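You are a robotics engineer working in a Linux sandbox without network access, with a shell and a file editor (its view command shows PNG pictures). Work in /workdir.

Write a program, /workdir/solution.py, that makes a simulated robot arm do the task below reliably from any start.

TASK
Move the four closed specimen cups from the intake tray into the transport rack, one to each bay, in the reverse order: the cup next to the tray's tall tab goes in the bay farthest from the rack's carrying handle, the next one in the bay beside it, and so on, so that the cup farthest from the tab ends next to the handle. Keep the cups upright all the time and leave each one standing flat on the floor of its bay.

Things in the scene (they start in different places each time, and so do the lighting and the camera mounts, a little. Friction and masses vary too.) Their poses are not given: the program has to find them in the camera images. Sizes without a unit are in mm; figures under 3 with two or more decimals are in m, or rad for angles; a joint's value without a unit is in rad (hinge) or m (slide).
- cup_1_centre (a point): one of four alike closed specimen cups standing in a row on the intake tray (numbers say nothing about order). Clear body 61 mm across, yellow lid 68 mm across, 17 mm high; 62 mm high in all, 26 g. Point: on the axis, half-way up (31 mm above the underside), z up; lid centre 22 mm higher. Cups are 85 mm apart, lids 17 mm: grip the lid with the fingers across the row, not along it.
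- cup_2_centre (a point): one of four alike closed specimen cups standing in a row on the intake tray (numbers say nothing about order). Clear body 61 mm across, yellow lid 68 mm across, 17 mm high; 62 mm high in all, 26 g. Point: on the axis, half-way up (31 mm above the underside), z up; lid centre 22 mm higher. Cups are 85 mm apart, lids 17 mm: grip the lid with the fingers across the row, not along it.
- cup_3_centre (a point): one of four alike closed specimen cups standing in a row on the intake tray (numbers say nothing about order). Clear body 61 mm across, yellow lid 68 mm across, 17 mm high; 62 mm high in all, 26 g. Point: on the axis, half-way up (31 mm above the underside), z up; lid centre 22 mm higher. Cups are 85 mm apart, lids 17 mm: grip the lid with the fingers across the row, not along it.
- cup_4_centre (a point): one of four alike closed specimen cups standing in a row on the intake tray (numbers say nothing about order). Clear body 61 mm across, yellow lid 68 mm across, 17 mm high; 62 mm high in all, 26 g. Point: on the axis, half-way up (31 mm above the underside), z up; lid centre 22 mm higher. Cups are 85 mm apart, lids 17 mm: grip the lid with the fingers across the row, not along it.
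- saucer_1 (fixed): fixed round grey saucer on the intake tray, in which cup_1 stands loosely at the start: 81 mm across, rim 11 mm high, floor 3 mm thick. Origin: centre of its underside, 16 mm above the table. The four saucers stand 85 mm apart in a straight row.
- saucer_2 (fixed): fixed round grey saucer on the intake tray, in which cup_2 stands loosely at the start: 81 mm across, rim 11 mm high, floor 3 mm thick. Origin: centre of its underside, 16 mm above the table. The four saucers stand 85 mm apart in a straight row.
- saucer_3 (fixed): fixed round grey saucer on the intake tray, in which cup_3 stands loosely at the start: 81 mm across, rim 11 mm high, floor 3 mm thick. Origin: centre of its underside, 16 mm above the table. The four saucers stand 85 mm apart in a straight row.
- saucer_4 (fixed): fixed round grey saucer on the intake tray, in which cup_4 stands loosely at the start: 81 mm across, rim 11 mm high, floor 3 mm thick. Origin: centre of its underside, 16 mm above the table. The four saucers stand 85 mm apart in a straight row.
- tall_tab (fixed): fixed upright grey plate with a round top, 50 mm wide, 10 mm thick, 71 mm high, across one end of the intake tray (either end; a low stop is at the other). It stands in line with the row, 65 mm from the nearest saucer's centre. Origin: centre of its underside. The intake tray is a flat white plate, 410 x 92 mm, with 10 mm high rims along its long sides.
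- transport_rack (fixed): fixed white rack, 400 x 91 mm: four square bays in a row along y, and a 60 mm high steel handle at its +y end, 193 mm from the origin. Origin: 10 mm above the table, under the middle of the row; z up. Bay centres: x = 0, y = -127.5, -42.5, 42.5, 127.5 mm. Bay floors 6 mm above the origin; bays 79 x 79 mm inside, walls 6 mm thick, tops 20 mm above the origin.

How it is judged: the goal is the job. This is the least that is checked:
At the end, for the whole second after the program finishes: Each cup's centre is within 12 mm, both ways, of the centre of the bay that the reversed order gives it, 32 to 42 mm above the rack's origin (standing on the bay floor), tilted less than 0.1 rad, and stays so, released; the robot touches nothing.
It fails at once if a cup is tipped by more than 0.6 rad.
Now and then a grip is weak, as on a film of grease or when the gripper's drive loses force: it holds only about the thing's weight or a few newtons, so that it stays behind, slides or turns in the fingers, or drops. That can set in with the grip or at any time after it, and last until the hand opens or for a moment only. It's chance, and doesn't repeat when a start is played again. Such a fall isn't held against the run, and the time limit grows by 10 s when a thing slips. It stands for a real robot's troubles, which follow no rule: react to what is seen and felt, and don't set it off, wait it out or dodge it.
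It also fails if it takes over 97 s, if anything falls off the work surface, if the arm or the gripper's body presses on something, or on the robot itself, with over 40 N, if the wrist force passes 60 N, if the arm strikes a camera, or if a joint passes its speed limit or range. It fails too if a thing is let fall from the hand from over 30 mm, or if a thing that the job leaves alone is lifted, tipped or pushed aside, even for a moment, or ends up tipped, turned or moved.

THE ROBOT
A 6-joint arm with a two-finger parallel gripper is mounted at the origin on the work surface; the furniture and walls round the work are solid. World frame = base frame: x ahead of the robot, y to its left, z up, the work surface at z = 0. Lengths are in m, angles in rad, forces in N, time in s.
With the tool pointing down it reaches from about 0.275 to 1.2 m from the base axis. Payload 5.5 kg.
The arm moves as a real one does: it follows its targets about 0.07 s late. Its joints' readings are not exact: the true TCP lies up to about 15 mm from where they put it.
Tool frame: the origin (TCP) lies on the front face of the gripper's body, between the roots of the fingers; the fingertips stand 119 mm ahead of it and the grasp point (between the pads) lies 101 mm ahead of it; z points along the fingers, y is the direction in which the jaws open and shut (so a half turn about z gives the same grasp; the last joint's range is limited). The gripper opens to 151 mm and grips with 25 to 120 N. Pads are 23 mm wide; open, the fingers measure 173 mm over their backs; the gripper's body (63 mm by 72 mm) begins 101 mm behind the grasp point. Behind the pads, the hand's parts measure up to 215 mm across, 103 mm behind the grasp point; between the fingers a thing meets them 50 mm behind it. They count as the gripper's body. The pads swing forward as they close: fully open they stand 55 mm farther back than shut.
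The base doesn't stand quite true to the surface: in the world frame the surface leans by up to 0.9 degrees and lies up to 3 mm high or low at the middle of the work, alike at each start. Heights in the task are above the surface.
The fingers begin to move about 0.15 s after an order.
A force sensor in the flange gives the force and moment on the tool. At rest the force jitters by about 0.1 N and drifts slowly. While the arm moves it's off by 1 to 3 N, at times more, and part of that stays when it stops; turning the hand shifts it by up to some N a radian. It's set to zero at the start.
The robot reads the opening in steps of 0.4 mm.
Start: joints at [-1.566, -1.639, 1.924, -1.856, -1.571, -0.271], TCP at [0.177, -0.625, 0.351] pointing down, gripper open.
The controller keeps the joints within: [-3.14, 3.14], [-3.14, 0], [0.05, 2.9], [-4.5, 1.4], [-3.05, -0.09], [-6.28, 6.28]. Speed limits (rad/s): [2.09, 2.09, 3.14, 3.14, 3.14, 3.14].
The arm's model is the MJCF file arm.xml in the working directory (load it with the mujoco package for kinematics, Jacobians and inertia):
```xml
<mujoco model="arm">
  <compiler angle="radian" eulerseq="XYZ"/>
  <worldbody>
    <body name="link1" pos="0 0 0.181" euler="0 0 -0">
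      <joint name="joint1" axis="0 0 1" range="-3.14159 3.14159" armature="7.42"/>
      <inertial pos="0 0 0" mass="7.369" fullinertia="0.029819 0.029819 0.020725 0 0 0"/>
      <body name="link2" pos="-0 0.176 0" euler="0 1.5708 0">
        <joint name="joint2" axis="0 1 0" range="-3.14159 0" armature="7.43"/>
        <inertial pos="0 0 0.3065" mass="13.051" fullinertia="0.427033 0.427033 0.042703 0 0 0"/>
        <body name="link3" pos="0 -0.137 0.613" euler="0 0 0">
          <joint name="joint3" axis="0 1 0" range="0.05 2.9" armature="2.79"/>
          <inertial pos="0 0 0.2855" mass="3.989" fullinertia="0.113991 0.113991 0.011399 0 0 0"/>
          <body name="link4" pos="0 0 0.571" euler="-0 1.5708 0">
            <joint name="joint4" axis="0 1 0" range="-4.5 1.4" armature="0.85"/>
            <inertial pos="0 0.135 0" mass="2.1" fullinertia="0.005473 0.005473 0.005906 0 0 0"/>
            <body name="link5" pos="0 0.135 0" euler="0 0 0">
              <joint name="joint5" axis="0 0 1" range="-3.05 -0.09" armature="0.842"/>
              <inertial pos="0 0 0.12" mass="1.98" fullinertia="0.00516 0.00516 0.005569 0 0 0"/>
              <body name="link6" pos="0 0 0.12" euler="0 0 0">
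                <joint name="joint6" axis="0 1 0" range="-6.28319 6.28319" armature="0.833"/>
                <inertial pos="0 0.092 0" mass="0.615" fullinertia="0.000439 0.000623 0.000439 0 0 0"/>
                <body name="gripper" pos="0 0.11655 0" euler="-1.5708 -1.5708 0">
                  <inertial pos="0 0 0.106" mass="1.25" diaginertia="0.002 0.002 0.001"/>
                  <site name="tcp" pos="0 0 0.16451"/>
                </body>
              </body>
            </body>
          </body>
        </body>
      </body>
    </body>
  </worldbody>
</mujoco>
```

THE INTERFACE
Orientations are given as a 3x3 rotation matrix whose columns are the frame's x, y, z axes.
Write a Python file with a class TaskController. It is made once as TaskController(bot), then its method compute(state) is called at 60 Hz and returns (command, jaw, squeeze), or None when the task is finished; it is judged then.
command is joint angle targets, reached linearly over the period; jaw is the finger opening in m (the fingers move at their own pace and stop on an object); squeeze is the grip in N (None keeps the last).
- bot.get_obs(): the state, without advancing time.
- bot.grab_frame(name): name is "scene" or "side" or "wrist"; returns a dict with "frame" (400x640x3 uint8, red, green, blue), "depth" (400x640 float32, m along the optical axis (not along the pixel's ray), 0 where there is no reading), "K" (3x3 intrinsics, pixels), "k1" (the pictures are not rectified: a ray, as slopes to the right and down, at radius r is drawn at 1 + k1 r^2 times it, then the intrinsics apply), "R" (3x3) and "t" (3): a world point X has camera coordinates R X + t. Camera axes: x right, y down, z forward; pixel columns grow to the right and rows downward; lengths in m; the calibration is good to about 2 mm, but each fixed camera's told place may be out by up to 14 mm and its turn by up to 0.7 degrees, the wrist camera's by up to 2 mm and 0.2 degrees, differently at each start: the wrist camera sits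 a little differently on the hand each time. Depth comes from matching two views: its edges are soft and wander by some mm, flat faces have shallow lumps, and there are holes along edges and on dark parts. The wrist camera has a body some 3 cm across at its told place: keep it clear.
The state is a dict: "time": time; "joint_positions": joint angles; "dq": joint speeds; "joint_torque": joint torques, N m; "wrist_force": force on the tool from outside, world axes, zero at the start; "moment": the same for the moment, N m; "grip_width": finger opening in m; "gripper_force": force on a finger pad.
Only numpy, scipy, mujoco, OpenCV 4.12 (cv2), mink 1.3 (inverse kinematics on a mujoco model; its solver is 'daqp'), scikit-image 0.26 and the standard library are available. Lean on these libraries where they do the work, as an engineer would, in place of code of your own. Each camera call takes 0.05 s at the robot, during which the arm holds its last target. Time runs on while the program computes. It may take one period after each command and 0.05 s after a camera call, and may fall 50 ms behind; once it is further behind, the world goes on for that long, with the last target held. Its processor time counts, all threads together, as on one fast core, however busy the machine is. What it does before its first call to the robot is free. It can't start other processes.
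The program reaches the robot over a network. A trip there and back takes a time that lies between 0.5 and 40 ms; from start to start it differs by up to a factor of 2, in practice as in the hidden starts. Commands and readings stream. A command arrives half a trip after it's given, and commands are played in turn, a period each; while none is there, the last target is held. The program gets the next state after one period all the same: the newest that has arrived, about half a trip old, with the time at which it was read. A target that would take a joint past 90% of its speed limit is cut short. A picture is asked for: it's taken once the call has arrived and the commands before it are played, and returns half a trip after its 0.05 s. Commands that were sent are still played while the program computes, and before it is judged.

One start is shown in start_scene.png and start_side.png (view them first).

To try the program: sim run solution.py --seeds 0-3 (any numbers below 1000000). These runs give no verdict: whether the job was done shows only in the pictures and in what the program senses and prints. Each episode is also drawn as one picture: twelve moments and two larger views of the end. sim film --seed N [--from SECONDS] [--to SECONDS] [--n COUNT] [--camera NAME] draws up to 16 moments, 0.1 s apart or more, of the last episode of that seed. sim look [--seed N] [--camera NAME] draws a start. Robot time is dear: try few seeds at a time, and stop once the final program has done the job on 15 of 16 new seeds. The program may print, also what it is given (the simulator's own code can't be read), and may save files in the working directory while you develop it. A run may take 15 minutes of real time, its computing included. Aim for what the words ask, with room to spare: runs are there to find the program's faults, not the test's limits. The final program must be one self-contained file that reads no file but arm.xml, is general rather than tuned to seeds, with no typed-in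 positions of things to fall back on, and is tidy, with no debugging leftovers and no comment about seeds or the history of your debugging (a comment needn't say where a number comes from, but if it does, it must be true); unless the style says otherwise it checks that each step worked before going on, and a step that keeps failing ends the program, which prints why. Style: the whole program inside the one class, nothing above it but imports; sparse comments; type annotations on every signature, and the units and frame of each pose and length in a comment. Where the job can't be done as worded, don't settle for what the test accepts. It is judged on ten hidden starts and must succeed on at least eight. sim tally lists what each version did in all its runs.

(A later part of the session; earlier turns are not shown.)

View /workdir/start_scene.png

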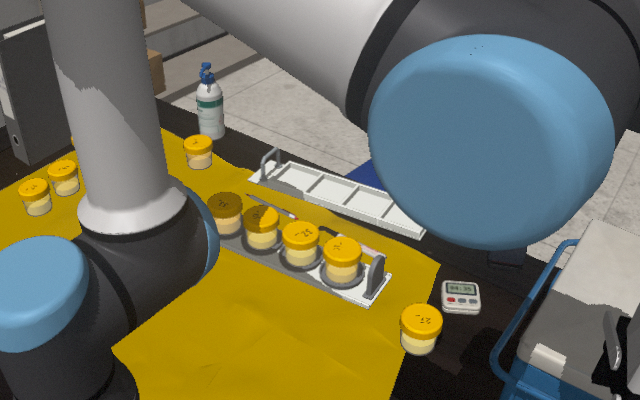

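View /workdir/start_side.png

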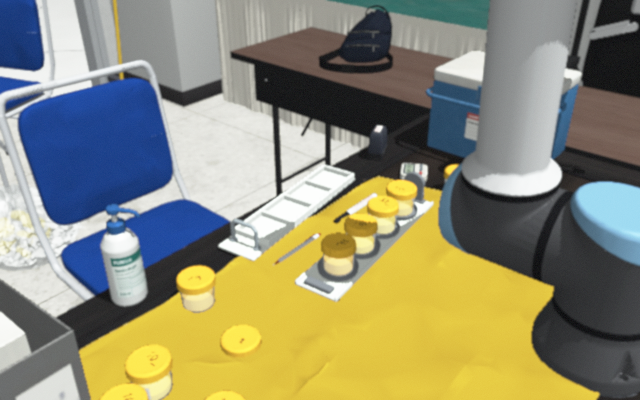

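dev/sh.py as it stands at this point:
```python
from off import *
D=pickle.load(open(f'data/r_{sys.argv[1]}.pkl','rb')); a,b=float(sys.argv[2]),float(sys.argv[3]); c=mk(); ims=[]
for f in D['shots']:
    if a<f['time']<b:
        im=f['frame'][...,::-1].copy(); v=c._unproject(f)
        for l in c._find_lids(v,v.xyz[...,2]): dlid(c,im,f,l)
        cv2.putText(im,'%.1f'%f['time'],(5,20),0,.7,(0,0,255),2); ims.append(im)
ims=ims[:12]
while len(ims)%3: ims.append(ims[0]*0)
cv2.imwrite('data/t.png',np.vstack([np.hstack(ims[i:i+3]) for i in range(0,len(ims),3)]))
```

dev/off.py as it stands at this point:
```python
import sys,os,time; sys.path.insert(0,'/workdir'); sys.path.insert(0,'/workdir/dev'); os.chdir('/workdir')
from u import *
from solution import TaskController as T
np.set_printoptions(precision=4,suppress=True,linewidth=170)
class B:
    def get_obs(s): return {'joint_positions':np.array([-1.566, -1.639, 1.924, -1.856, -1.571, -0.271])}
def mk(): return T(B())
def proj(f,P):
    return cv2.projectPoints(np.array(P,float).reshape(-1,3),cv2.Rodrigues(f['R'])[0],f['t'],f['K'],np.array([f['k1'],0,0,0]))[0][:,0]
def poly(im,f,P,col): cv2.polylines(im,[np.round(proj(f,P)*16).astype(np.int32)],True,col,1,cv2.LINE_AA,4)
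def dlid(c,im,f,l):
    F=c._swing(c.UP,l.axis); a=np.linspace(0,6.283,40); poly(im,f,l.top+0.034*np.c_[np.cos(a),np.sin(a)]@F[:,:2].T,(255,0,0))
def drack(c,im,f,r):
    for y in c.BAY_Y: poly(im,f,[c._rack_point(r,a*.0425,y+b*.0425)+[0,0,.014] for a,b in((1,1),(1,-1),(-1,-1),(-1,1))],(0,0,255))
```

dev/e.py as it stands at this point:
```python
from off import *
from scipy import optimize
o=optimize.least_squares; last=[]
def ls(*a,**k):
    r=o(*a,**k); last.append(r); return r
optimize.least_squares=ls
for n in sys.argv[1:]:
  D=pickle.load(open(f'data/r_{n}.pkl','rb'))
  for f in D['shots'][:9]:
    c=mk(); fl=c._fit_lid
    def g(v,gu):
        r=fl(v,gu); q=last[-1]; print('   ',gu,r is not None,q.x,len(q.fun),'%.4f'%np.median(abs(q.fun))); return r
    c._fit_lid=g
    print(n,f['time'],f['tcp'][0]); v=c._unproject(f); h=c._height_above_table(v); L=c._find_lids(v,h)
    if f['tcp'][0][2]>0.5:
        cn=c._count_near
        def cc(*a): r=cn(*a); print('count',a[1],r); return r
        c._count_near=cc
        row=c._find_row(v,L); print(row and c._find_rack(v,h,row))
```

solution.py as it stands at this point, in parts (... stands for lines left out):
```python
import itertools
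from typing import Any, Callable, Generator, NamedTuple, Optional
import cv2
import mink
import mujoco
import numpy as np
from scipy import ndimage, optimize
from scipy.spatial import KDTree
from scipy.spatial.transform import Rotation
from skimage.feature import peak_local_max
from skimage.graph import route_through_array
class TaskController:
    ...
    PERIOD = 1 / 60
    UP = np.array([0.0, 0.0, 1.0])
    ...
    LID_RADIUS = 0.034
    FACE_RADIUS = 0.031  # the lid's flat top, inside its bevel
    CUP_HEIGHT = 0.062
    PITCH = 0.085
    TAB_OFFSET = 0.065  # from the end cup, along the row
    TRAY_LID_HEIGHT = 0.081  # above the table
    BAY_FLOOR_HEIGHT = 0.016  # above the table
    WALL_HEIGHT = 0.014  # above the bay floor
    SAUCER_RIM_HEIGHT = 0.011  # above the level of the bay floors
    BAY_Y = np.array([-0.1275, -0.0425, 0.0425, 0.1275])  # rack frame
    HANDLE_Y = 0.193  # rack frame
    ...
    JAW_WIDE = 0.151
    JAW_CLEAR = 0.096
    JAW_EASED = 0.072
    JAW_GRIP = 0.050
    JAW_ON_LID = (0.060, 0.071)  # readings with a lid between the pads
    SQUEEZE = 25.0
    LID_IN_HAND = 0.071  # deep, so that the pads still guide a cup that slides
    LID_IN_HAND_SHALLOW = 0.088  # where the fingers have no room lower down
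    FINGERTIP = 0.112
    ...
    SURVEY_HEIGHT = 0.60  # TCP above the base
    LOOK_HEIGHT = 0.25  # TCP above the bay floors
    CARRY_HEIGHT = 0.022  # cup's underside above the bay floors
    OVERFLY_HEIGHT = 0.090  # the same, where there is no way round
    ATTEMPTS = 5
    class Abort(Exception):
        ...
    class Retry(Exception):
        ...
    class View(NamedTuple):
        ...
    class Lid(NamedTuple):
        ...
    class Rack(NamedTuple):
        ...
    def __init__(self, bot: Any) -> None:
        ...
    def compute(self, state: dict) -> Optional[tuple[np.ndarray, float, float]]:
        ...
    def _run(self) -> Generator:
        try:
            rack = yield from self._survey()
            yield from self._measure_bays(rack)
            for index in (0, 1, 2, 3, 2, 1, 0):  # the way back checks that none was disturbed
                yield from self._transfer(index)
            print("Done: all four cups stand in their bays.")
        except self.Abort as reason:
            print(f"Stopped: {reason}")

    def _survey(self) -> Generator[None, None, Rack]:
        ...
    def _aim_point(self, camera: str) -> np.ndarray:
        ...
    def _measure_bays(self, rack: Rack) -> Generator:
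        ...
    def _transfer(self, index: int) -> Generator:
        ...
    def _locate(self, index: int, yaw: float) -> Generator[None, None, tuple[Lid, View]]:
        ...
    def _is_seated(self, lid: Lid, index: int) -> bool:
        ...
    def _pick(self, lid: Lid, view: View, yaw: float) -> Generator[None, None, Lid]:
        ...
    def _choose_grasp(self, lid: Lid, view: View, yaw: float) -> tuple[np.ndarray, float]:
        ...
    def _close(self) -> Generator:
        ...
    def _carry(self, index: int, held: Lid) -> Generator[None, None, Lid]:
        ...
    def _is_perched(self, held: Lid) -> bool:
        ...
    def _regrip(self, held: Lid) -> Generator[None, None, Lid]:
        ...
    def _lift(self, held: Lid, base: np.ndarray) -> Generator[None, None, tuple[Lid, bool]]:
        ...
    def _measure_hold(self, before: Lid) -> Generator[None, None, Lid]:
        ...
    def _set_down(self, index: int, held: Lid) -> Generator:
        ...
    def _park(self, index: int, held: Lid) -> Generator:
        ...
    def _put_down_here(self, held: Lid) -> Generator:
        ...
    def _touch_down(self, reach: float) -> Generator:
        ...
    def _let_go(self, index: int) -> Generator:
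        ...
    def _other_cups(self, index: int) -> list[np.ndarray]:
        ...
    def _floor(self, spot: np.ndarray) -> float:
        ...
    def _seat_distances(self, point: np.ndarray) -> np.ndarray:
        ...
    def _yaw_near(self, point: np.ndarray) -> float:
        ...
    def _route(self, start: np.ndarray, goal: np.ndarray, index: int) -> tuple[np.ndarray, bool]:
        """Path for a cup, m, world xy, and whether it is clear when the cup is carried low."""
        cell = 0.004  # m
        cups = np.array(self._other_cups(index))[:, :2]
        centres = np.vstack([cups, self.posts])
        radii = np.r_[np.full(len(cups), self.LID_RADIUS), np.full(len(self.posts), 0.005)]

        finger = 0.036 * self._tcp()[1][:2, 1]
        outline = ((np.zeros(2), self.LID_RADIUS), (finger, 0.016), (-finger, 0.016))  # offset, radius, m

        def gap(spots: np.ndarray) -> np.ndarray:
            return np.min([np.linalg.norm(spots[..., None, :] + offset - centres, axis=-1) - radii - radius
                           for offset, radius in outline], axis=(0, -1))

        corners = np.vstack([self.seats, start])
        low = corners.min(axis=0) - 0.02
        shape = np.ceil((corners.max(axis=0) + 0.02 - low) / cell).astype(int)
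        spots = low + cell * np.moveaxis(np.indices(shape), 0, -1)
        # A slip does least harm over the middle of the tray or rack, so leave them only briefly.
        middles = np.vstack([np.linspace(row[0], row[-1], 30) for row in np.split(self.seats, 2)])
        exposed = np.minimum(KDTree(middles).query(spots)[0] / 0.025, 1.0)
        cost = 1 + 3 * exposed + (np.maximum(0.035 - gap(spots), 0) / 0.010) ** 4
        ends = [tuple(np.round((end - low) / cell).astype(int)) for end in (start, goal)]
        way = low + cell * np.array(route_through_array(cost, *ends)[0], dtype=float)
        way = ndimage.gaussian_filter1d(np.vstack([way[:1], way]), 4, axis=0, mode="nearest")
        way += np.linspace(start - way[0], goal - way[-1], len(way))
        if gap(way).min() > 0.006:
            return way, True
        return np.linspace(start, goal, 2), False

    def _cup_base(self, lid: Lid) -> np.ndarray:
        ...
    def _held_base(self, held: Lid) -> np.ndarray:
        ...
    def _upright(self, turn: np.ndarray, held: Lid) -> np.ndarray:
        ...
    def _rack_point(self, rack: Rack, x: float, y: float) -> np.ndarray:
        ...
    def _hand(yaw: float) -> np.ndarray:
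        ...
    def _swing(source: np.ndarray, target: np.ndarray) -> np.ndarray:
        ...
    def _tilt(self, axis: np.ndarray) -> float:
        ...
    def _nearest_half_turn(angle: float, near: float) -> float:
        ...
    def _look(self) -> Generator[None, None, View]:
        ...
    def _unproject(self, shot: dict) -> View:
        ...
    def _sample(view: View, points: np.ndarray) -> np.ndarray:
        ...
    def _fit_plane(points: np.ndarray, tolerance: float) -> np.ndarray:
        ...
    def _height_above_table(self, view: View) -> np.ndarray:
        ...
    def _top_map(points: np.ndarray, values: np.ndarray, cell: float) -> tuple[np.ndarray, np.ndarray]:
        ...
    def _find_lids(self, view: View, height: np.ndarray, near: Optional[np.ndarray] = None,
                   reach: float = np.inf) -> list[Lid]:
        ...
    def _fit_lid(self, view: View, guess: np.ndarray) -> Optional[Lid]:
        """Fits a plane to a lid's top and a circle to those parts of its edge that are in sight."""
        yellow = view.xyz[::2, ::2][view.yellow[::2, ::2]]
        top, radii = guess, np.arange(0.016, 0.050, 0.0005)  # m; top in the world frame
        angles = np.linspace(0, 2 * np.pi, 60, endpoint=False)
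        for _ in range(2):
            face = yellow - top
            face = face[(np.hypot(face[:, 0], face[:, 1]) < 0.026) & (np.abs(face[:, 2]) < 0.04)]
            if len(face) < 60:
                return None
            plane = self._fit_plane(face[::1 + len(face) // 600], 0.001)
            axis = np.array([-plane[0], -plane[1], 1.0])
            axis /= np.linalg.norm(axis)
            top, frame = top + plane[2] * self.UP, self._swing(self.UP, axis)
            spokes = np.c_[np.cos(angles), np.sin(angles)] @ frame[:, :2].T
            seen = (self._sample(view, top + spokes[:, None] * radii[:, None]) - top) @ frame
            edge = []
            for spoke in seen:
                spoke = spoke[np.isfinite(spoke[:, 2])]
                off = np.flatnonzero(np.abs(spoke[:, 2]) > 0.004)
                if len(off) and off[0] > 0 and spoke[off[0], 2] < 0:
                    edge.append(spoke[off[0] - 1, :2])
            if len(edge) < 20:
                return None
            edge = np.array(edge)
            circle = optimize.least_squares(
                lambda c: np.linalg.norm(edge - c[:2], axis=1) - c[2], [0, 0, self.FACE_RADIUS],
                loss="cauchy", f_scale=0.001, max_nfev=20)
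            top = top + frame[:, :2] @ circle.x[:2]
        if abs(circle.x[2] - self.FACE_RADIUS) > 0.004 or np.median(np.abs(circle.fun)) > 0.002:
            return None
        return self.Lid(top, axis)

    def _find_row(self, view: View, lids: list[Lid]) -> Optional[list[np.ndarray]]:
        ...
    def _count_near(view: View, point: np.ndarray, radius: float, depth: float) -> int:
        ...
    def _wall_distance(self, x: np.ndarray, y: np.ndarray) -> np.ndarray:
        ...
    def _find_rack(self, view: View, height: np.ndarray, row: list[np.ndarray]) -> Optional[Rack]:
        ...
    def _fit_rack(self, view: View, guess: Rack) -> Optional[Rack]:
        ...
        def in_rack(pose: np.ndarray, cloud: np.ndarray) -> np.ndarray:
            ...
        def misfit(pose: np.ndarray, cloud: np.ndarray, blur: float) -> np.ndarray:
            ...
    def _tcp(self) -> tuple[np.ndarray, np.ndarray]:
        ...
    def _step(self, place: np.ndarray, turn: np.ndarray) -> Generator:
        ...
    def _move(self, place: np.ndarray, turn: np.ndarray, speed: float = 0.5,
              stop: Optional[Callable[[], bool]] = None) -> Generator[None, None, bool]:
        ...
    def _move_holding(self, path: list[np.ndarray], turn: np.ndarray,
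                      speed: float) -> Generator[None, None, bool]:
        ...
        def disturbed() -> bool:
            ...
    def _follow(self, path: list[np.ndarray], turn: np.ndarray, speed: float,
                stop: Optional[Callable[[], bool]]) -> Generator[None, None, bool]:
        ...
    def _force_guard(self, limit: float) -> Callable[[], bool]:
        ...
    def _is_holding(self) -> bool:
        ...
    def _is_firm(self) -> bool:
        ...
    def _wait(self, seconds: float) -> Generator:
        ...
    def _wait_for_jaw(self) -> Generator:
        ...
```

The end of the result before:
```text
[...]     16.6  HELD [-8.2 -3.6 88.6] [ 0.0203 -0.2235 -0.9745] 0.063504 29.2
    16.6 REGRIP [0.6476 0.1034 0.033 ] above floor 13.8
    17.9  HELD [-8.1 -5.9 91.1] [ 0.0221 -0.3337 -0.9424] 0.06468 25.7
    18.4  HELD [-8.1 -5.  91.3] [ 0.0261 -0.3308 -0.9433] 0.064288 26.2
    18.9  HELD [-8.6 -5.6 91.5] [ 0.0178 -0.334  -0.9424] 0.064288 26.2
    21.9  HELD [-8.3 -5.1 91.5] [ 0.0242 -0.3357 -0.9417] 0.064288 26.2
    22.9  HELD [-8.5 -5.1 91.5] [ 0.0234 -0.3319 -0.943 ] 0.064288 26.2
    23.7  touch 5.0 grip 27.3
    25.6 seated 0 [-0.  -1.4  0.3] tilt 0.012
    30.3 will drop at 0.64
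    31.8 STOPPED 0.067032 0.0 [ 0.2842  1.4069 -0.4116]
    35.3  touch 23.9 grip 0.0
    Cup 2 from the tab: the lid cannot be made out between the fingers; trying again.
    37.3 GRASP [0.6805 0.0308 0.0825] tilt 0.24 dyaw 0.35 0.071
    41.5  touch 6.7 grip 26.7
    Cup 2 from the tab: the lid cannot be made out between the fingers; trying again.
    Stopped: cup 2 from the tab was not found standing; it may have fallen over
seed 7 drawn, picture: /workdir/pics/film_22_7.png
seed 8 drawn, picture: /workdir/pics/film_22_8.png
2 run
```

```bash
cd /workdir/dev; python sh.py 707933c5 30 46; cat > e.py <<'E'
from off import *
from scipy import optimize
o=optimize.least_squares; last=[]
def ls(*a,**k):
    r=o(*a,**k); print('     ',r.x,len(r.fun),'%.4f'%np.median(abs(r.fun))); return r
optimize.least_squares=ls
D=pickle.load(open(f'data/r_707933c5.pkl','rb'))
for f in D['shots']:
  if 31<f['time']<33 or 38<f['time']<41.5:
    c=mk(); p,R=f['tcp']; print(f['time']); l=c._fit_lid(c._unproject(f),p+R[:,2]*.071); print(l and (R.T@(l.top-p),R.T@l.axis))
E
python e.py
```

View /workdir/data/t.png

```text
31.95
      [ 0.0445 -0.8552 -0.0273] 395 0.0019
      [0.0028 0.0082 0.0206] 53 0.0020
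      [ 0.0159 -0.7515  0.0011] 560 0.0021
      [0.0006 0.0004 0.0196] 46 0.0017
None
32.2
      [ 0.2665 -0.4161 -0.0334] 328 0.0013
None
40.175
      [ 0.1641 -0.2321 -0.0007] 460 0.0013
      [-0.003   0.0009  0.0306] 49 0.0029
      [ 0.2392 -0.2204 -0.    ] 440 0.0013
      [-0.0009  0.      0.0308] 45 0.0028
None
40.4167
      [ 0.1863 -0.2314 -0.0009] 459 0.0012
      [-0.0013  0.0016  0.0311] 47 0.0014
      [ 0.2164 -0.235   0.    ] 450 0.0013
      [-0.0017 -0.0003  0.0308] 48 0.0031
None
```

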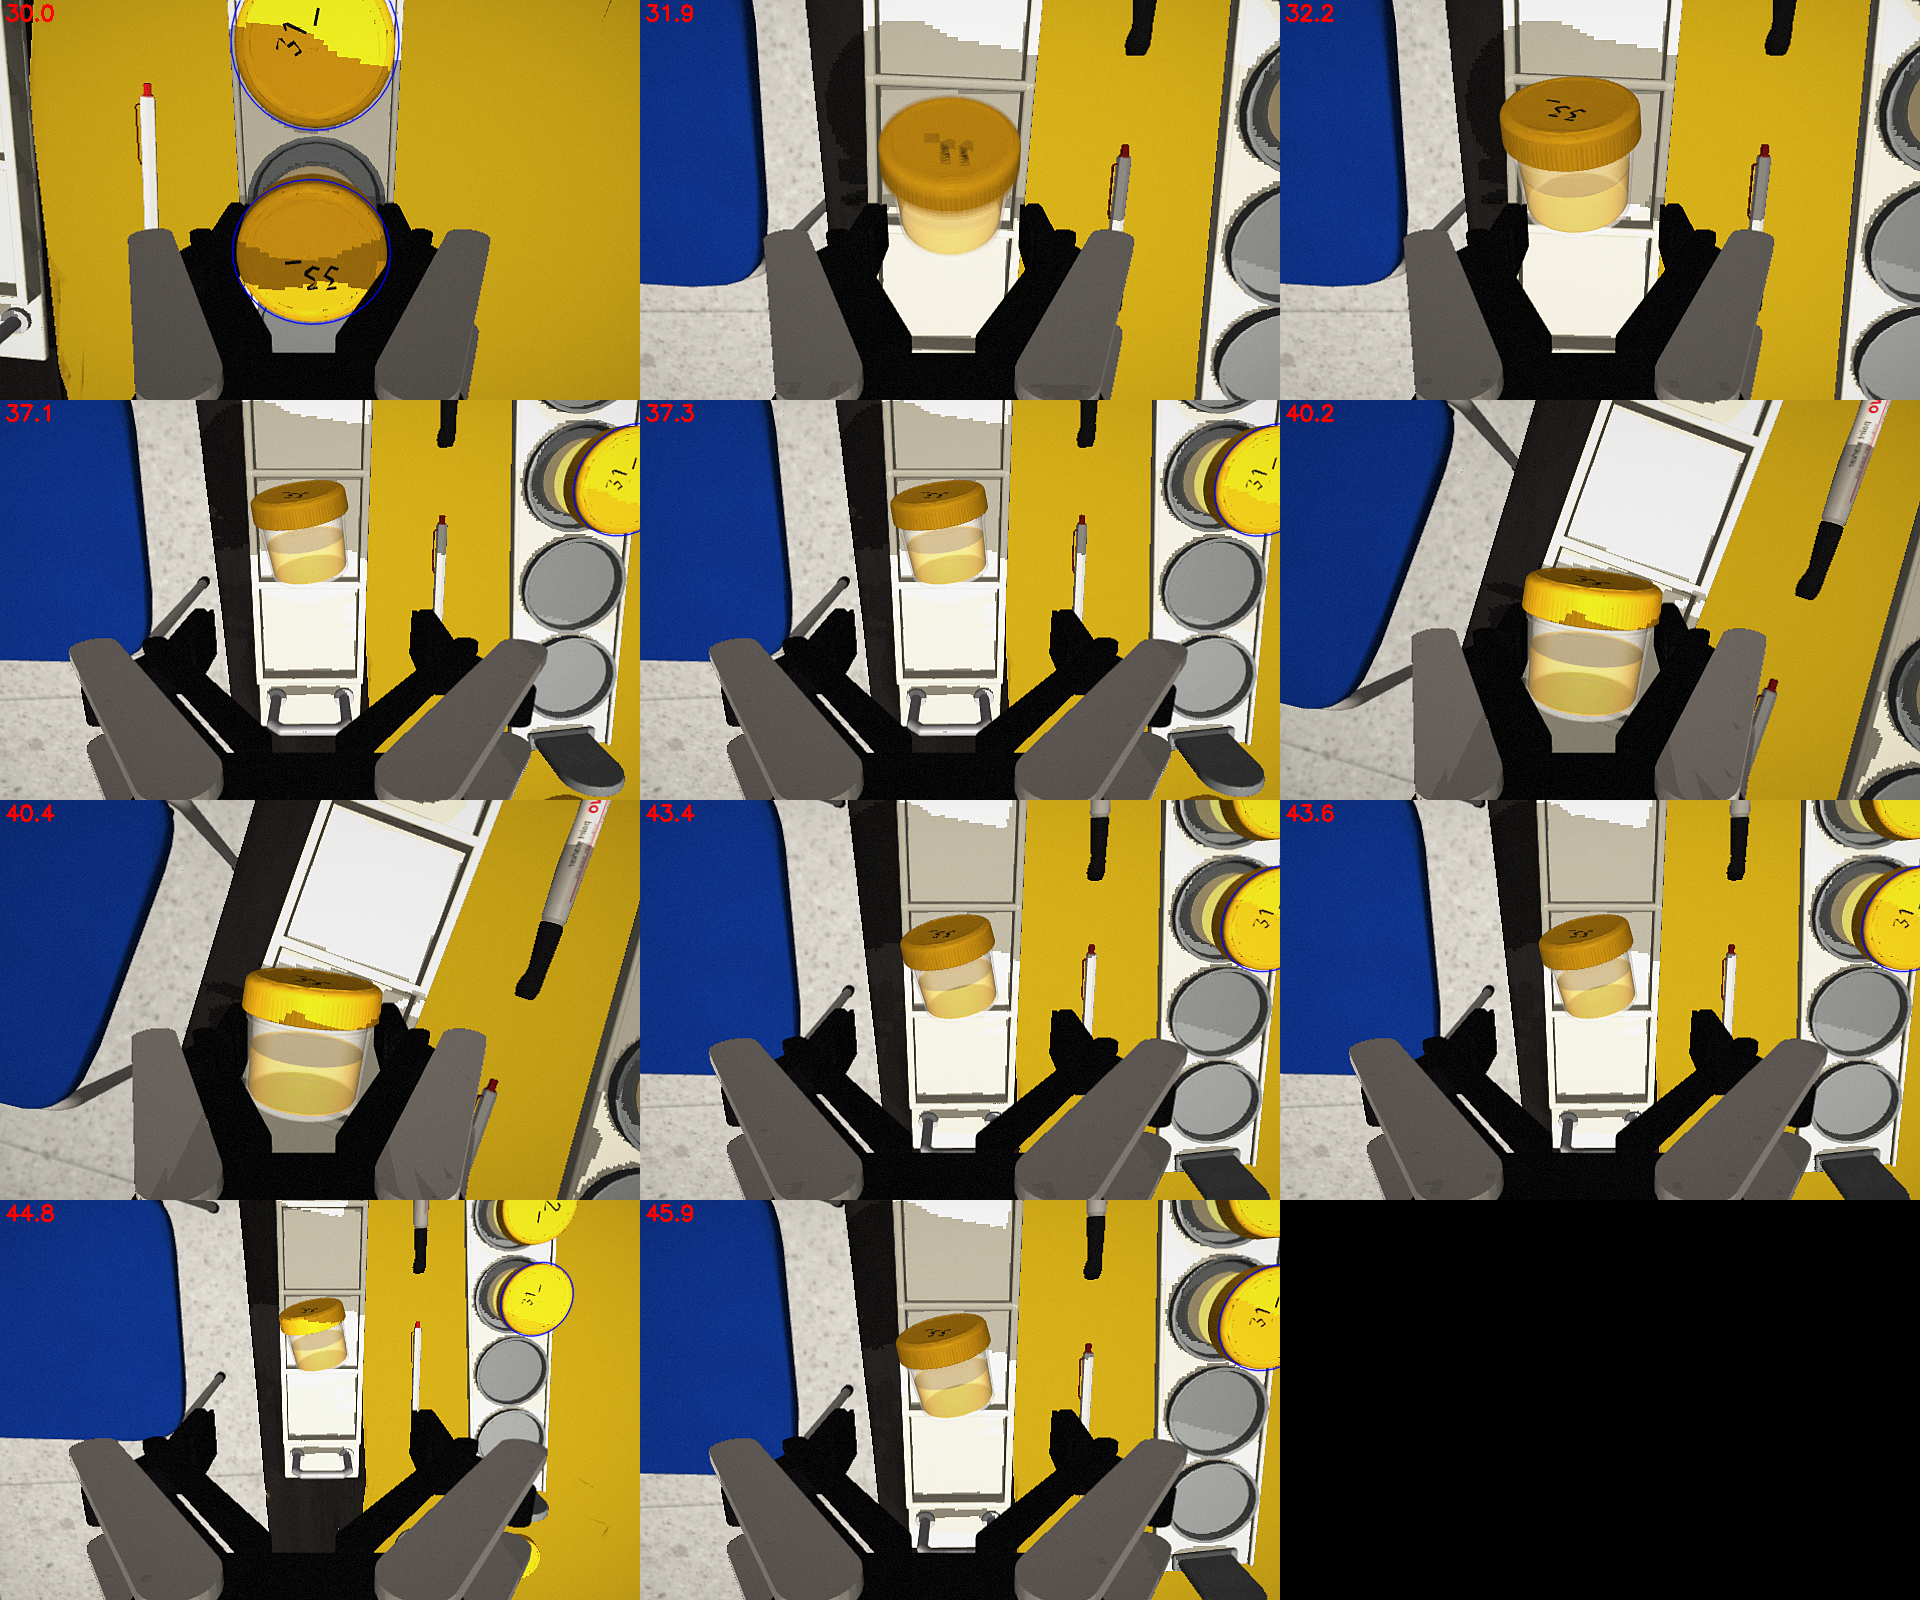

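```bash
cd /workdir; cat dev/edh.py > dev/ed6.py; cat >> dev/ed6.py <<'E'
between("        # A slip does least harm","        ends = [","""        # A cup that slips is safest over the shallow saucers and least safe over the rack's walls.
        to_rack, to_tray = (KDTree(np.linspace(row[0], row[-1], 30)).query(spots)[0]
                            for row in np.split(self.seats, 2))
        cost = (1 + 3 * np.minimum(to_tray / 0.025, 1.0) + 6 * (to_rack < 0.06)
                + (np.maximum(0.035 - gap(spots), 0) / 0.010) ** 4)
""")
rep("""            for index in (0, 1, 2, 3, 2, 1, 0):  # the way back checks that none was disturbed
""","""            # The middle cups go first, to clear the tray for the others' longer ways;
            # the second visits check that no cup was disturbed.
            for index in (1, 2, 0, 3, 2, 1, 0):
""")
open('/workdir/solution.py','w').write(s)
E
python dev/ed6.py; cd dev; cat > e.py <<'E'
from off import *
import glob
from scipy import optimize
o=optimize.least_squares; last=[]
def ls(*a,**k):
    r=o(*a,**k); last.append(np.median(abs(r.fun))); return r
optimize.least_squares=ls
res={'far':[],'near':[]}
for n in glob.glob('data/r_*.pkl'):
  D=pickle.load(open(n,'rb')); c=mk(); fl=c._fit_lid
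  for f in D['shots'][::2]:
    def g(v,gu):
        r=fl(v,gu)
        if r: res['far' if f['tcp'][0][2]>.5 else 'near'].append((last[-2],last[-1],c._tilt(r.axis)))
        return r
    c._fit_lid=g; v=c._unproject(f); c._find_lids(v,v.xyz[...,2])
for k,v in res.items():
    v=np.array(v); print(k,len(v)); print(np.percentile(v[:,:2]*1000,[50,90,99,100],axis=0).T); print(v[v[:,0]>0.0008])
# routes
D=pickle.load(open('data/r_f2b3fff2.pkl','rb')); c=mk(); c.bays=D['bays']; ims=[]
for tray in (np.linspace([.6736,.1534,.086],[.653,-.101,.086],4),np.linspace([.64,.13,.086],[.68,-.12,.086],4),np.linspace([.64,-.13,.086],[.68,.12,.086],4)):
    c.cups=list(tray.copy()); c.seats=np.array(c.bays+c.cups)[:,:2]; d=(tray[0]-tray[1])[:2]/.085
    c.posts=np.array([e+[s,0] for e in(tray[0,:2]+.065*d,tray[3,:2]-.065*d,c.seats[3]+[0,.065]) for s in np.linspace(-.03,.03,5)])
    im=np.full((500,400,3),255,np.uint8); P=lambda p:np.round((np.array(p)[...,:2]-[.38,-.24])*1000).astype(np.int32)
    c._tcp=lambda:(0,c._hand(-1.57))
    for s in c.seats: cv2.circle(im,tuple(map(int,P(s))),34,(0,0,0))
    for i in (1,2,0,3):
        t=time.time(); w,ok=c._route(c.cups[i][:2],c.bays[i][:2],i); print(ok,time.time()-t); cv2.polylines(im,[P(w)],False,[(255,0,0),(0,160,0),(0,0,255),(200,0,200)][i]); c.cups[i]=c.bays[i]
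    ims.append(im)
cv2.imwrite('data/t.png',np.hstack(ims))
E
python e.py
```

View /workdir/data/t.png

```text
far 79
[[0.7239 0.779  0.8299 0.8361]
 [0.6374 0.8168 0.8925 0.9807]]
[[0.0008 0.0003 0.0217]
 [0.0008 0.0008 0.0246]
 [0.0008 0.0008 0.0119]
 [0.0008 0.0009 0.0438]
 [0.0008 0.0008 0.0347]]
near 334
[[0.4515 0.5059 0.5624 1.543 ]
 [0.3565 0.5072 0.7188 0.888 ]]
[[0.0015 0.0003 0.9613]]
True 0.009598970413208008
True 0.00850677490234375
True 0.008534669876098633
True 0.008666038513183594
True 0.008859395980834961
True 0.009217500686645508
True 0.00879216194152832
True 0.008682966232299805
True 0.008488655090332031
True 0.008764028549194336
True 0.008577108383178711
True 0.009061098098754883
```

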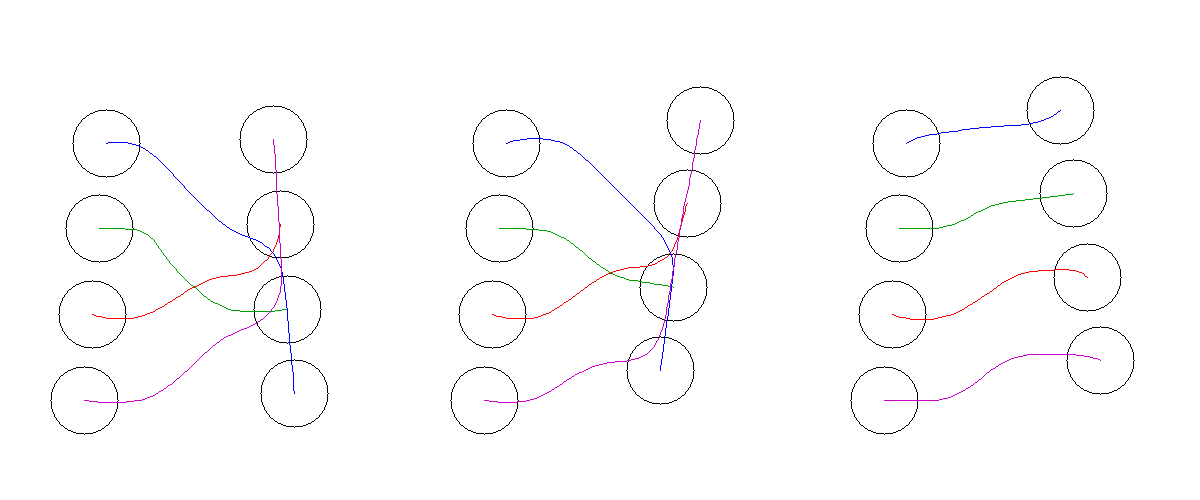

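```bash
cd /workdir; cat dev/edh.py > dev/ed7.py; cat >> dev/ed7.py <<'E'
rep("""            axis = np.array([-plane[0], -plane[1], 1.0])
""","""            roughness = np.median(np.abs(face[:, :2] @ plane[:2] + plane[2] - face[:, 2]))
            axis = np.array([-plane[0], -plane[1], 1.0])
""")
rep("""        if abs(circle.x[2] - self.FACE_RADIUS) > 0.004 or np.median(np.abs(circle.fun)) > 0.002:
            return None
        return self.Lid(top, axis)
""","""        distance = np.linalg.norm(view.shot["R"] @ top + view.shot["t"])
        is_flat = roughness < max(0.0011, 0.0025 * distance)
        is_round = abs(circle.x[2] - self.FACE_RADIUS) < 0.004 and np.median(np.abs(circle.fun)) < 0.002
        return self.Lid(top, axis) if is_flat and is_round else None
""")
open('/workdir/solution.py','w').write(s)
E
python dev/ed7.py; sed -n 1,420p solution.py
```

```text
import itertools
from typing import Any, Callable, Generator, NamedTuple, Optional

import cv2
import mink
import mujoco
import numpy as np
from scipy import ndimage, optimize
from scipy.spatial import KDTree
from scipy.spatial.transform import Rotation
from skimage.feature import peak_local_max
from skimage.graph import route_through_array


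class TaskController:
    """Moves four specimen cups from the tray to the rack in reverse order.

    Lengths are in m, angles in rad, forces in N, times in s. Points, directions and poses
    are in the world frame unless a comment names another. Steps that take time are
    generators which yield once per control period.
    """

    PERIOD = 1 / 60
    UP = np.array([0.0, 0.0, 1.0])

    # Sizes of the things, m.
    LID_RADIUS = 0.034
    FACE_RADIUS = 0.031  # the lid's flat top, inside its bevel
    CUP_HEIGHT = 0.062
    PITCH = 0.085
    TAB_OFFSET = 0.065  # from the end cup, along the row
    TRAY_LID_HEIGHT = 0.081  # above the table
    BAY_FLOOR_HEIGHT = 0.016  # above the table
    WALL_HEIGHT = 0.014  # above the bay floor
    SAUCER_RIM_HEIGHT = 0.011  # above the level of the bay floors
    BAY_Y = np.array([-0.1275, -0.0425, 0.0425, 0.1275])  # rack frame
    HANDLE_Y = 0.193  # rack frame

    # Hand: openings in m, grip in N, lid top and fingertips in m along the tool's z.
    JAW_WIDE = 0.151
    JAW_CLEAR = 0.096
    JAW_EASED = 0.072
    JAW_GRIP = 0.050
    JAW_ON_LID = (0.060, 0.071)  # readings with a lid between the pads
    SQUEEZE = 25.0
    LID_IN_HAND = 0.071  # deep, so that the pads still guide a cup that slides
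    LID_IN_HAND_SHALLOW = 0.088  # where the fingers have no room lower down
    FINGERTIP = 0.112

    # Heights, m.
    SURVEY_HEIGHT = 0.60  # TCP above the base
    LOOK_HEIGHT = 0.25  # TCP above the bay floors
    CARRY_HEIGHT = 0.022  # cup's underside above the bay floors
    OVERFLY_HEIGHT = 0.090  # the same, where there is no way round

    ATTEMPTS = 5

    class Abort(Exception):
        """The job cannot go on."""

    class Retry(Exception):
        """This attempt at a cup failed; find the cup and try again."""

    class View(NamedTuple):
        xyz: np.ndarray  # point per pixel, m, world; NaN where there is no depth
        yellow: np.ndarray  # mask per pixel
        shot: dict

    class Lid(NamedTuple):
        top: np.ndarray  # centre of the top face, m; world, or tool frame for a held lid
        axis: np.ndarray  # unit vector out of the top face

    class Rack(NamedTuple):
        centre: np.ndarray  # middle of the row at the level of the bay floors, m, world
        yaw: float  # of the rack's x axis, rad, world
        slope: np.ndarray  # rise of the floors along the rack's x and y, m/m

    def __init__(self, bot: Any) -> None:
        self.arm = mink.Configuration(mujoco.MjModel.from_xml_path("arm.xml"))
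        self.tcp_task = mink.FrameTask("tcp", "site", position_cost=1.0, orientation_cost=1.0)
        self.bot = bot
        self.state = bot.get_obs()
        self.arm.update(np.array(self.state["joint_positions"]))
        self.jaw = self.JAW_WIDE
        self.rays: Optional[np.ndarray] = None  # per wrist pixel, camera frame, z = 1
        self.cups: list[np.ndarray] = []  # last known lid tops, m, world; tab end first
        self.strays: list[np.ndarray] = []  # lid tops of other cups, m, world
        self.bays: list[np.ndarray] = []  # floor centres, m, world; handle end last
        self.posts = np.empty((0, 2))  # outline of tab, stop and handle, m, world xy
        self.seats = np.empty((0, 2))  # centres of the four bays, then the saucers, m, world xy
        self.level = self.UP  # normal of the bay floors, world
        self.floor_plane = np.zeros(3)  # bay floor level z = [x, y, 1] . this, m, world
        self.tray_yaw = self.rack_yaw = 0.0  # of the tool's x axis at each, rad, world
        self.job = self._run()

    def compute(self, state: dict) -> Optional[tuple[np.ndarray, float, float]]:
        self.state = state
        try:
            next(self.job)
        except StopIteration:
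            return None
        return self.arm.q.copy(), self.jaw, self.SQUEEZE

    # ---- The job

    def _run(self) -> Generator:
        try:
            rack = yield from self._survey()
            yield from self._measure_bays(rack)
            # The middle cups go first, to clear the tray for the others' longer ways;
            # the second visits check that no cup was disturbed.
            for index in (1, 2, 0, 3, 2, 1, 0):
                yield from self._transfer(index)
            print("Done: all four cups stand in their bays.")
        except self.Abort as reason:
            print(f"Stopped: {reason}")

    def _survey(self) -> Generator[None, None, Rack]:
        """Finds the cups, in order, and the rack from high above."""
        aim = np.mean([self._aim_point(name) for name in ("scene", "side")], axis=0)
        start, turn = self._tcp()
        yield from self._move(np.array([*start[:2], self.SURVEY_HEIGHT - 0.1]), turn)
        # Shifts of the viewpoint, m, world xy.
        for shift in ((0.02, 0), (0.1, 0), (-0.07, 0), (0.02, 0.15), (0.02, -0.15)):
            yield from self._move(np.array([*(aim + shift), self.SURVEY_HEIGHT]), self._hand(0.0))
            view = yield from self._look()
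            height = self._height_above_table(view)
            lids = self._find_lids(view, height)
            row = self._find_row(view, lids)
            rack = self._find_rack(view, height, row) if row else None
            if rack:
                break
        else:
            raise self.Abort("the row of cups with its tab, or the rack, was not found")

        self.cups = row
        self.strays = [lid.top for lid in lids if np.linalg.norm(row - lid.top, axis=1).min() > 0.04]
        along = (row[0] - row[3])[:2] / np.linalg.norm((row[0] - row[3])[:2])
        self.tray_yaw = self._nearest_half_turn(np.arctan2(along[1], along[0]), -np.pi / 2)
        self.rack_yaw = self._nearest_half_turn(rack.yaw + np.pi / 2, self.tray_yaw)
        ends = (row[0][:2] + self.TAB_OFFSET * along, row[3][:2] - self.TAB_OFFSET * along)
        spans = np.linspace(-1, 1, 5)
        plates = [end + 0.025 * s * np.array([-along[1], along[0]]) for end in ends for s in spans]
        handle = [self._rack_point(rack, 0.04 * s, self.HANDLE_Y)[:2] for s in spans]
        self.posts = np.array(plates + handle)
        return rack

    def _aim_point(self, camera: str) -> np.ndarray:
        """Where a fixed camera's axis meets the table, m, world xy."""
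        shot = self.bot.grab_frame(camera)
        place, axis = -shot["R"].T @ shot["t"], shot["R"][2]
        return (place - axis * place[2] / axis[2])[:2]

    def _measure_bays(self, rack: Rack) -> Generator:
        """Measures each bay from just above it, so that the arm's own error cancels."""
        slopes = []
        for y in self.BAY_Y[::-1]:
            for _ in range(3):
                spot = self._rack_point(rack, 0.0, y)[:2]
                yield from self._move(np.array([*spot, rack.centre[2] + self.LOOK_HEIGHT]),
                                      self._hand(self.rack_yaw))
                fit = self._fit_rack((yield from self._look()), rack)
                if fit:
                    break
            else:
                raise self.Abort("the rack's walls could not be made out from close by")
            rack = fit
            self.bays.insert(0, self._rack_point(rack, 0.0, y))
            slopes.append(rack.slope)
        self.level = Rotation.from_euler("z", rack.yaw).apply([*-np.mean(slopes, axis=0), 1.0])
        self.level /= np.linalg.norm(self.level)
        drop = (self.TRAY_LID_HEIGHT - self.BAY_FLOOR_HEIGHT) * self.UP
        marks = np.array(self.bays + [top - drop for top in self.cups])
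        self.seats = marks[:, :2]
        self.floor_plane = np.linalg.lstsq(np.c_[self.seats, np.ones(8)], marks[:, 2], rcond=None)[0]

    def _transfer(self, index: int) -> Generator:
        """Works on one cup until it is seen standing in its bay."""
        for attempt in range(self.ATTEMPTS + 1):
            yaw = self._yaw_near(self.cups[index])
            lid, view = yield from self._locate(index, yaw)
            if self._is_seated(lid, index):
                return
            if attempt == self.ATTEMPTS:
                break
            try:
                held = yield from self._pick(lid, view, yaw)
                held = yield from self._carry(index, held)
                yield from self._set_down(index, held)
            except self.Retry as reason:
                print(f"Cup {index + 1} from the tab: {reason}; trying again.")
            yield from self._let_go(index)
        raise self.Abort(f"cup {index + 1} from the tab is not in its bay after {self.ATTEMPTS} attempts")

    def _locate(self, index: int, yaw: float) -> Generator[None, None, tuple[Lid, View]]:
        """Finds a cup at or near its last known place and measures it from above."""
        others = np.array(self._other_cups(index))[:, :2]
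        for rise in (0.0, 0.0, 0.14, 0.0, 0.0):  # m above the usual viewpoint
            spot = self.cups[index][:2]
            yield from self._move(np.array([*spot, self._floor(spot) + self.LOOK_HEIGHT + rise]),
                                  self._hand(yaw))
            view = yield from self._look()
            height = view.xyz[..., 2] - self._floor(spot) + self.BAY_FLOOR_HEIGHT
            lids = [lid for lid in self._find_lids(view, height, spot, 0.08 + rise / 2)
                    if np.linalg.norm(others - lid.top[:2], axis=1).min() > 0.04
                    and self._tilt(lid.axis) < 0.7]
            if lids:
                lid = min(lids, key=lambda found: np.linalg.norm(found.top[:2] - spot))
                self.cups[index] = lid.top
                if rise == 0 and np.linalg.norm(lid.top[:2] - spot) < 0.03:
                    return lid, view
        raise self.Abort(f"cup {index + 1} from the tab was not found standing; it may have fallen over")

    def _is_seated(self, lid: Lid, index: int) -> bool:
        error = lid.top - self.CUP_HEIGHT * self.level - self.bays[index]
        along_rack = self._hand(self.rack_yaw).T @ error  # m, along the rack, across it, down
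        return bool(np.all(np.abs(along_rack) < (0.008, 0.008, 0.005)) and self._tilt(lid.axis) < 0.07)

    def _pick(self, lid: Lid, view: View, yaw: float) -> Generator[None, None, Lid]:
        """Grips a lid, given in the world frame; returns it in the tool frame."""
        turn, depth = self._choose_grasp(lid, view, yaw)
        grasp = lid.top - depth * turn[:, 2]
        self.jaw = self.JAW_CLEAR
        yield from self._move(grasp - 0.06 * turn[:, 2], turn)
        yield from self._wait_for_jaw()
        if (yield from self._move(grasp, turn, 0.1, self._force_guard(10.0))):
            raise self.Retry("the fingers met something on the way down")
        yield from self._close()
        if not self._is_firm():
            raise self.Retry("the fingers did not close firmly on the lid")
        return self.Lid(depth * self.UP, -self.UP)

    def _choose_grasp(self, lid: Lid, view: View, yaw: float) -> tuple[np.ndarray, float]:
        """Tool rotation square to the lid, near yaw, rad, and the lid's depth in the hand, m."""
        axis = lid.axis if self._tilt(lid.axis) > 0.07 else self.level
        points = view.xyz[::2, ::2].reshape(-1, 3) - lid.top
        points = points[(np.linalg.norm(points, axis=1) < 0.12) & (points[:, 2] < 0.035)]
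        changes = sorted(np.radians(np.arange(-90, 90, 10)), key=abs)
        options = []
        for depth, change in itertools.product((self.LID_IN_HAND, self.LID_IN_HAND_SHALLOW), changes):
            turn = self._swing(self.UP, axis) @ self._hand(yaw + change)
            x, y, z = (points @ turn + depth * self.UP).T  # m, tool frame
            x, y = np.abs(x), np.abs(y)
            fingers = (x < 0.017) & (y > 0.040) & (y < 0.068) & (z < self.FINGERTIP + 0.002)
            knuckles = (x < 0.025) & (y < 0.09) & (z < 0.06)
            uneven = max(abs(turn[2, 1]) - 0.15, 0.0)
            options.append((max(np.count_nonzero(fingers | knuckles), 8) + 200 * uneven, turn, depth))
        return min(options, key=lambda option: option[0])[1:]

    def _close(self) -> Generator:
        """Closes slowly, as the pads swing down and would press the cup onto its support."""
        for opening in np.linspace(self.JAW_EASED, self.JAW_ON_LID[0], 24):
            self.jaw = float(opening)
            yield
        self.jaw = self.JAW_GRIP
        yield from self._wait_for_jaw()

    def _carry(self, index: int, held: Lid) -> Generator[None, None, Lid]:
        """Takes the cup low, round the others, to above its bay; lids are in the tool frame."""
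        for _ in range(5):
            way, clear = self._route(self._held_base(held)[:2], self.bays[index][:2], index)
            lift = self.CARRY_HEIGHT if clear else self.OVERFLY_HEIGHT
            bases = np.c_[way, [self._floor(spot) + lift for spot in way]]
            held, secure = yield from self._lift(held, bases[0])
            if secure:
                turn = self._upright(self._hand(self.rack_yaw), held)
                stopped = yield from self._move_holding(list(bases - turn @ self._cup_base(held)), turn, 0.18)
                held = yield from self._measure_hold(held)
                if not stopped:
                    return held
                secure = self._is_firm()
            if held.top[2] > self.FINGERTIP - 0.008 or not (secure or self._is_perched(held)):
                break
            if not secure:
                held = yield from self._regrip(held)
        yield from self._park(index, held)
        raise self.Retry("the cup is not held securely")

    def _is_perched(self, held: Lid) -> bool:
        """Whether the held cup has sunk to the rims or below, away from any bay or saucer."""
        base = self._held_base(held)
        return bool(self._seat_distances(base).min() > 0.009
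                    and base[2] < self._floor(base[:2]) + self.WALL_HEIGHT + 0.002)

    def _regrip(self, held: Lid) -> Generator[None, None, Lid]:
        """Grips a perched cup afresh without giving it room to topple."""
        self.jaw = self.JAW_EASED
        yield from self._wait_for_jaw()
        yield from self._close()
        return (yield from self._measure_hold(held))

    def _lift(self, held: Lid, base: np.ndarray) -> Generator[None, None, tuple[Lid, bool]]:
        """Raises the cup's underside to base, m, world, and levels it; False if it slips."""
        start, turn = self._tcp()
        rise = base[2] - self._held_base(held)[2] + self.LID_RADIUS * self._tilt(turn @ held.axis)
        for stage in (min(rise, 0.007), rise) if rise > 0.004 else ():  # m
            stopped = yield from self._move(start + stage * self.UP, turn, 0.1, self._force_guard(25.0))
            before, held = held, (yield from self._measure_hold(held))
            if stopped or not self._is_firm() or held.top[2] - before.top[2] > 0.003:
                return held, False
        turn = self._upright(turn, held)
        yield from self._move_holding([base - turn @ self._cup_base(held)], turn, 0.1)
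        return held, True

    def _measure_hold(self, before: Lid) -> Generator[None, None, Lid]:
        """Measures the held lid; it and the argument are in the tool frame, m."""
        for _ in range(2):
            view = yield from self._look()
            if not self._is_holding():
                raise self.Retry("the cup has left the hand")
            place, turn = self._tcp()
            lid = self._fit_lid(view, place + turn @ before.top)
            if lid:
                axis = turn.T @ lid.axis
                square = np.hypot(axis[0], axis[1]) < 0.03
                return self.Lid(turn.T @ (lid.top - place), -self.UP if square else axis)
        yield from self._put_down_here(before)
        raise self.Retry("the lid cannot be made out between the fingers")

    def _set_down(self, index: int, held: Lid) -> Generator:
        """Centres the cup, its lid given in the tool frame, over its bay and stands it there."""
        for _ in range(5):
            error = self._held_base(held) - self.bays[index]
            if np.linalg.norm(error[:2]) < 0.004 and error[2] < 0.008:
                yield from self._touch_down(error[2] + 0.003)
                return
            turn = self._upright(self._hand(self.rack_yaw), held)
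            seat = self.bays[index] - turn @ self._cup_base(held)
            for height in (max(error[2], 0.005), 0.005):  # m
                if (yield from self._move_holding([seat + height * self.UP], turn, 0.04)):
                    break
            held = yield from self._measure_hold(held)
        yield from self._put_down_here(held)
        raise self.Retry("the cup would not go down into its bay")

    def _park(self, index: int, held: Lid) -> Generator:
        """Stands a badly held cup in the nearest free bay or saucer that it can still get into."""
        base = self._held_base(held)
        others = np.array(self._other_cups(index))[:, :2]
        distance = self._seat_distances(base)
        distance[np.linalg.norm(self.seats[:, None] - others, axis=2).min(axis=1) < 0.06] = np.inf
        seat = distance.argmin()
        rim = self.WALL_HEIGHT if seat < 4 else self.SAUCER_RIM_HEIGHT
        if 0.008 < distance[seat] < np.inf and base[2] > self._floor(base[:2]) + rim - 0.003:
            way, clear = self._route(base[:2], self.seats[seat], index)
            if clear:
                place, turn = self._tcp()
                shifts = np.c_[way - base[:2], [self._floor(spot) - self._floor(base[:2]) for spot in way]]
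                yield from self._move_holding(list(place + shifts), turn, 0.08)
                held = yield from self._measure_hold(held)
        yield from self._put_down_here(held)

    def _put_down_here(self, held: Lid) -> Generator:
        """Lowers the cup, its lid given in the tool frame, onto whatever is below."""
        base = self._held_base(held)
        over_seat = self._seat_distances(base).min() < 0.03
        ground = self._floor(base[:2]) - (0.0 if over_seat else self.BAY_FLOOR_HEIGHT)
        yield from self._touch_down(base[2] - ground + 0.002)

    def _touch_down(self, reach: float) -> Generator:
        """Creeps down by at most reach, m, until the cup is felt to stand."""
        place, turn = self._tcp()
        rest = self.state["wrist_force"][2]
        for depth in np.arange(0, reach, 0.008 * self.PERIOD):
            if self.state["wrist_force"][2] - rest > 2.5 or not self._is_holding():
                self.arm.update(np.array(self.state["joint_positions"]))
                return
            yield from self._step(place - depth * self.UP, turn)

    def _let_go(self, index: int) -> Generator:
        """Opens the hand, notes where the cup was left and backs off along the fingers."""
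        place, turn = self._tcp()
        self.cups[index] = place + self.LID_IN_HAND * turn[:, 2]
        self.jaw = self.JAW_CLEAR
        yield from self._wait_for_jaw()
        yield from self._move(place - 0.06 * turn[:, 2], turn, 0.2)

    # ---- Geometry

    def _other_cups(self, index: int) -> list[np.ndarray]:
        """Lid tops of all the other known cups, m, world."""
        return self.cups[:index] + self.cups[index + 1:] + self.strays

    def _floor(self, spot: np.ndarray) -> float:
        """Level of the bay floors, m, extended to a spot, world xy."""
        return float(self.floor_plane @ (*spot, 1.0))

    def _seat_distances(self, point: np.ndarray) -> np.ndarray:
        """Distance, m, in world xy, from a point to each bay and saucer."""
        return np.linalg.norm(self.seats - point[:2], axis=1)

    def _yaw_near(self, point: np.ndarray) -> float:
        """Tool yaw, rad, that puts the fingers across the row nearest to a point."""
        return self.rack_yaw if self._seat_distances(point).argmin() < 4 else self.tray_yaw

    def _route(self, start: np.ndarray, goal: np.ndarray, index: int) -> tuple[np.ndarray, bool]:
        """Path for a cup, m, world xy, and whether it is clear when the cup is carried low."""
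        cell = 0.004  # m
        cups = np.array(self._other_cups(index))[:, :2]
        centres = np.vstack([cups, self.posts])
        radii = np.r_[np.full(len(cups), self.LID_RADIUS), np.full(len(self.posts), 0.005)]

        finger = 0.036 * self._tcp()[1][:2, 1]
        outline = ((np.zeros(2), self.LID_RADIUS), (finger, 0.016), (-finger, 0.016))  # offset, radius, m

        def gap(spots: np.ndarray) -> np.ndarray:
            return np.min([np.linalg.norm(spots[..., None, :] + offset - centres, axis=-1) - radii - radius
                           for offset, radius in outline], axis=(0, -1))

        corners = np.vstack([self.seats, start])
        low = corners.min(axis=0) - 0.02
        shape = np.ceil((corners.max(axis=0) + 0.02 - low) / cell).astype(int)
        spots = low + cell * np.moveaxis(np.indices(shape), 0, -1)
        # A cup that slips is safest over the shallow saucers and least safe over the rack's walls.
        to_rack, to_tray = (KDTree(np.linspace(row[0], row[-1], 30)).query(spots)[0]
                            for row in np.split(self.seats, 2))
        cost = (1 + 3 * np.minimum(to_tray / 0.025, 1.0) + 6 * (to_rack < 0.06)
                + (np.maximum(0.035 - gap(spots), 0) / 0.010) ** 4)
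        ends = [tuple(np.round((end - low) / cell).astype(int)) for end in (start, goal)]
        way = low + cell * np.array(route_through_array(cost, *ends)[0], dtype=float)
```

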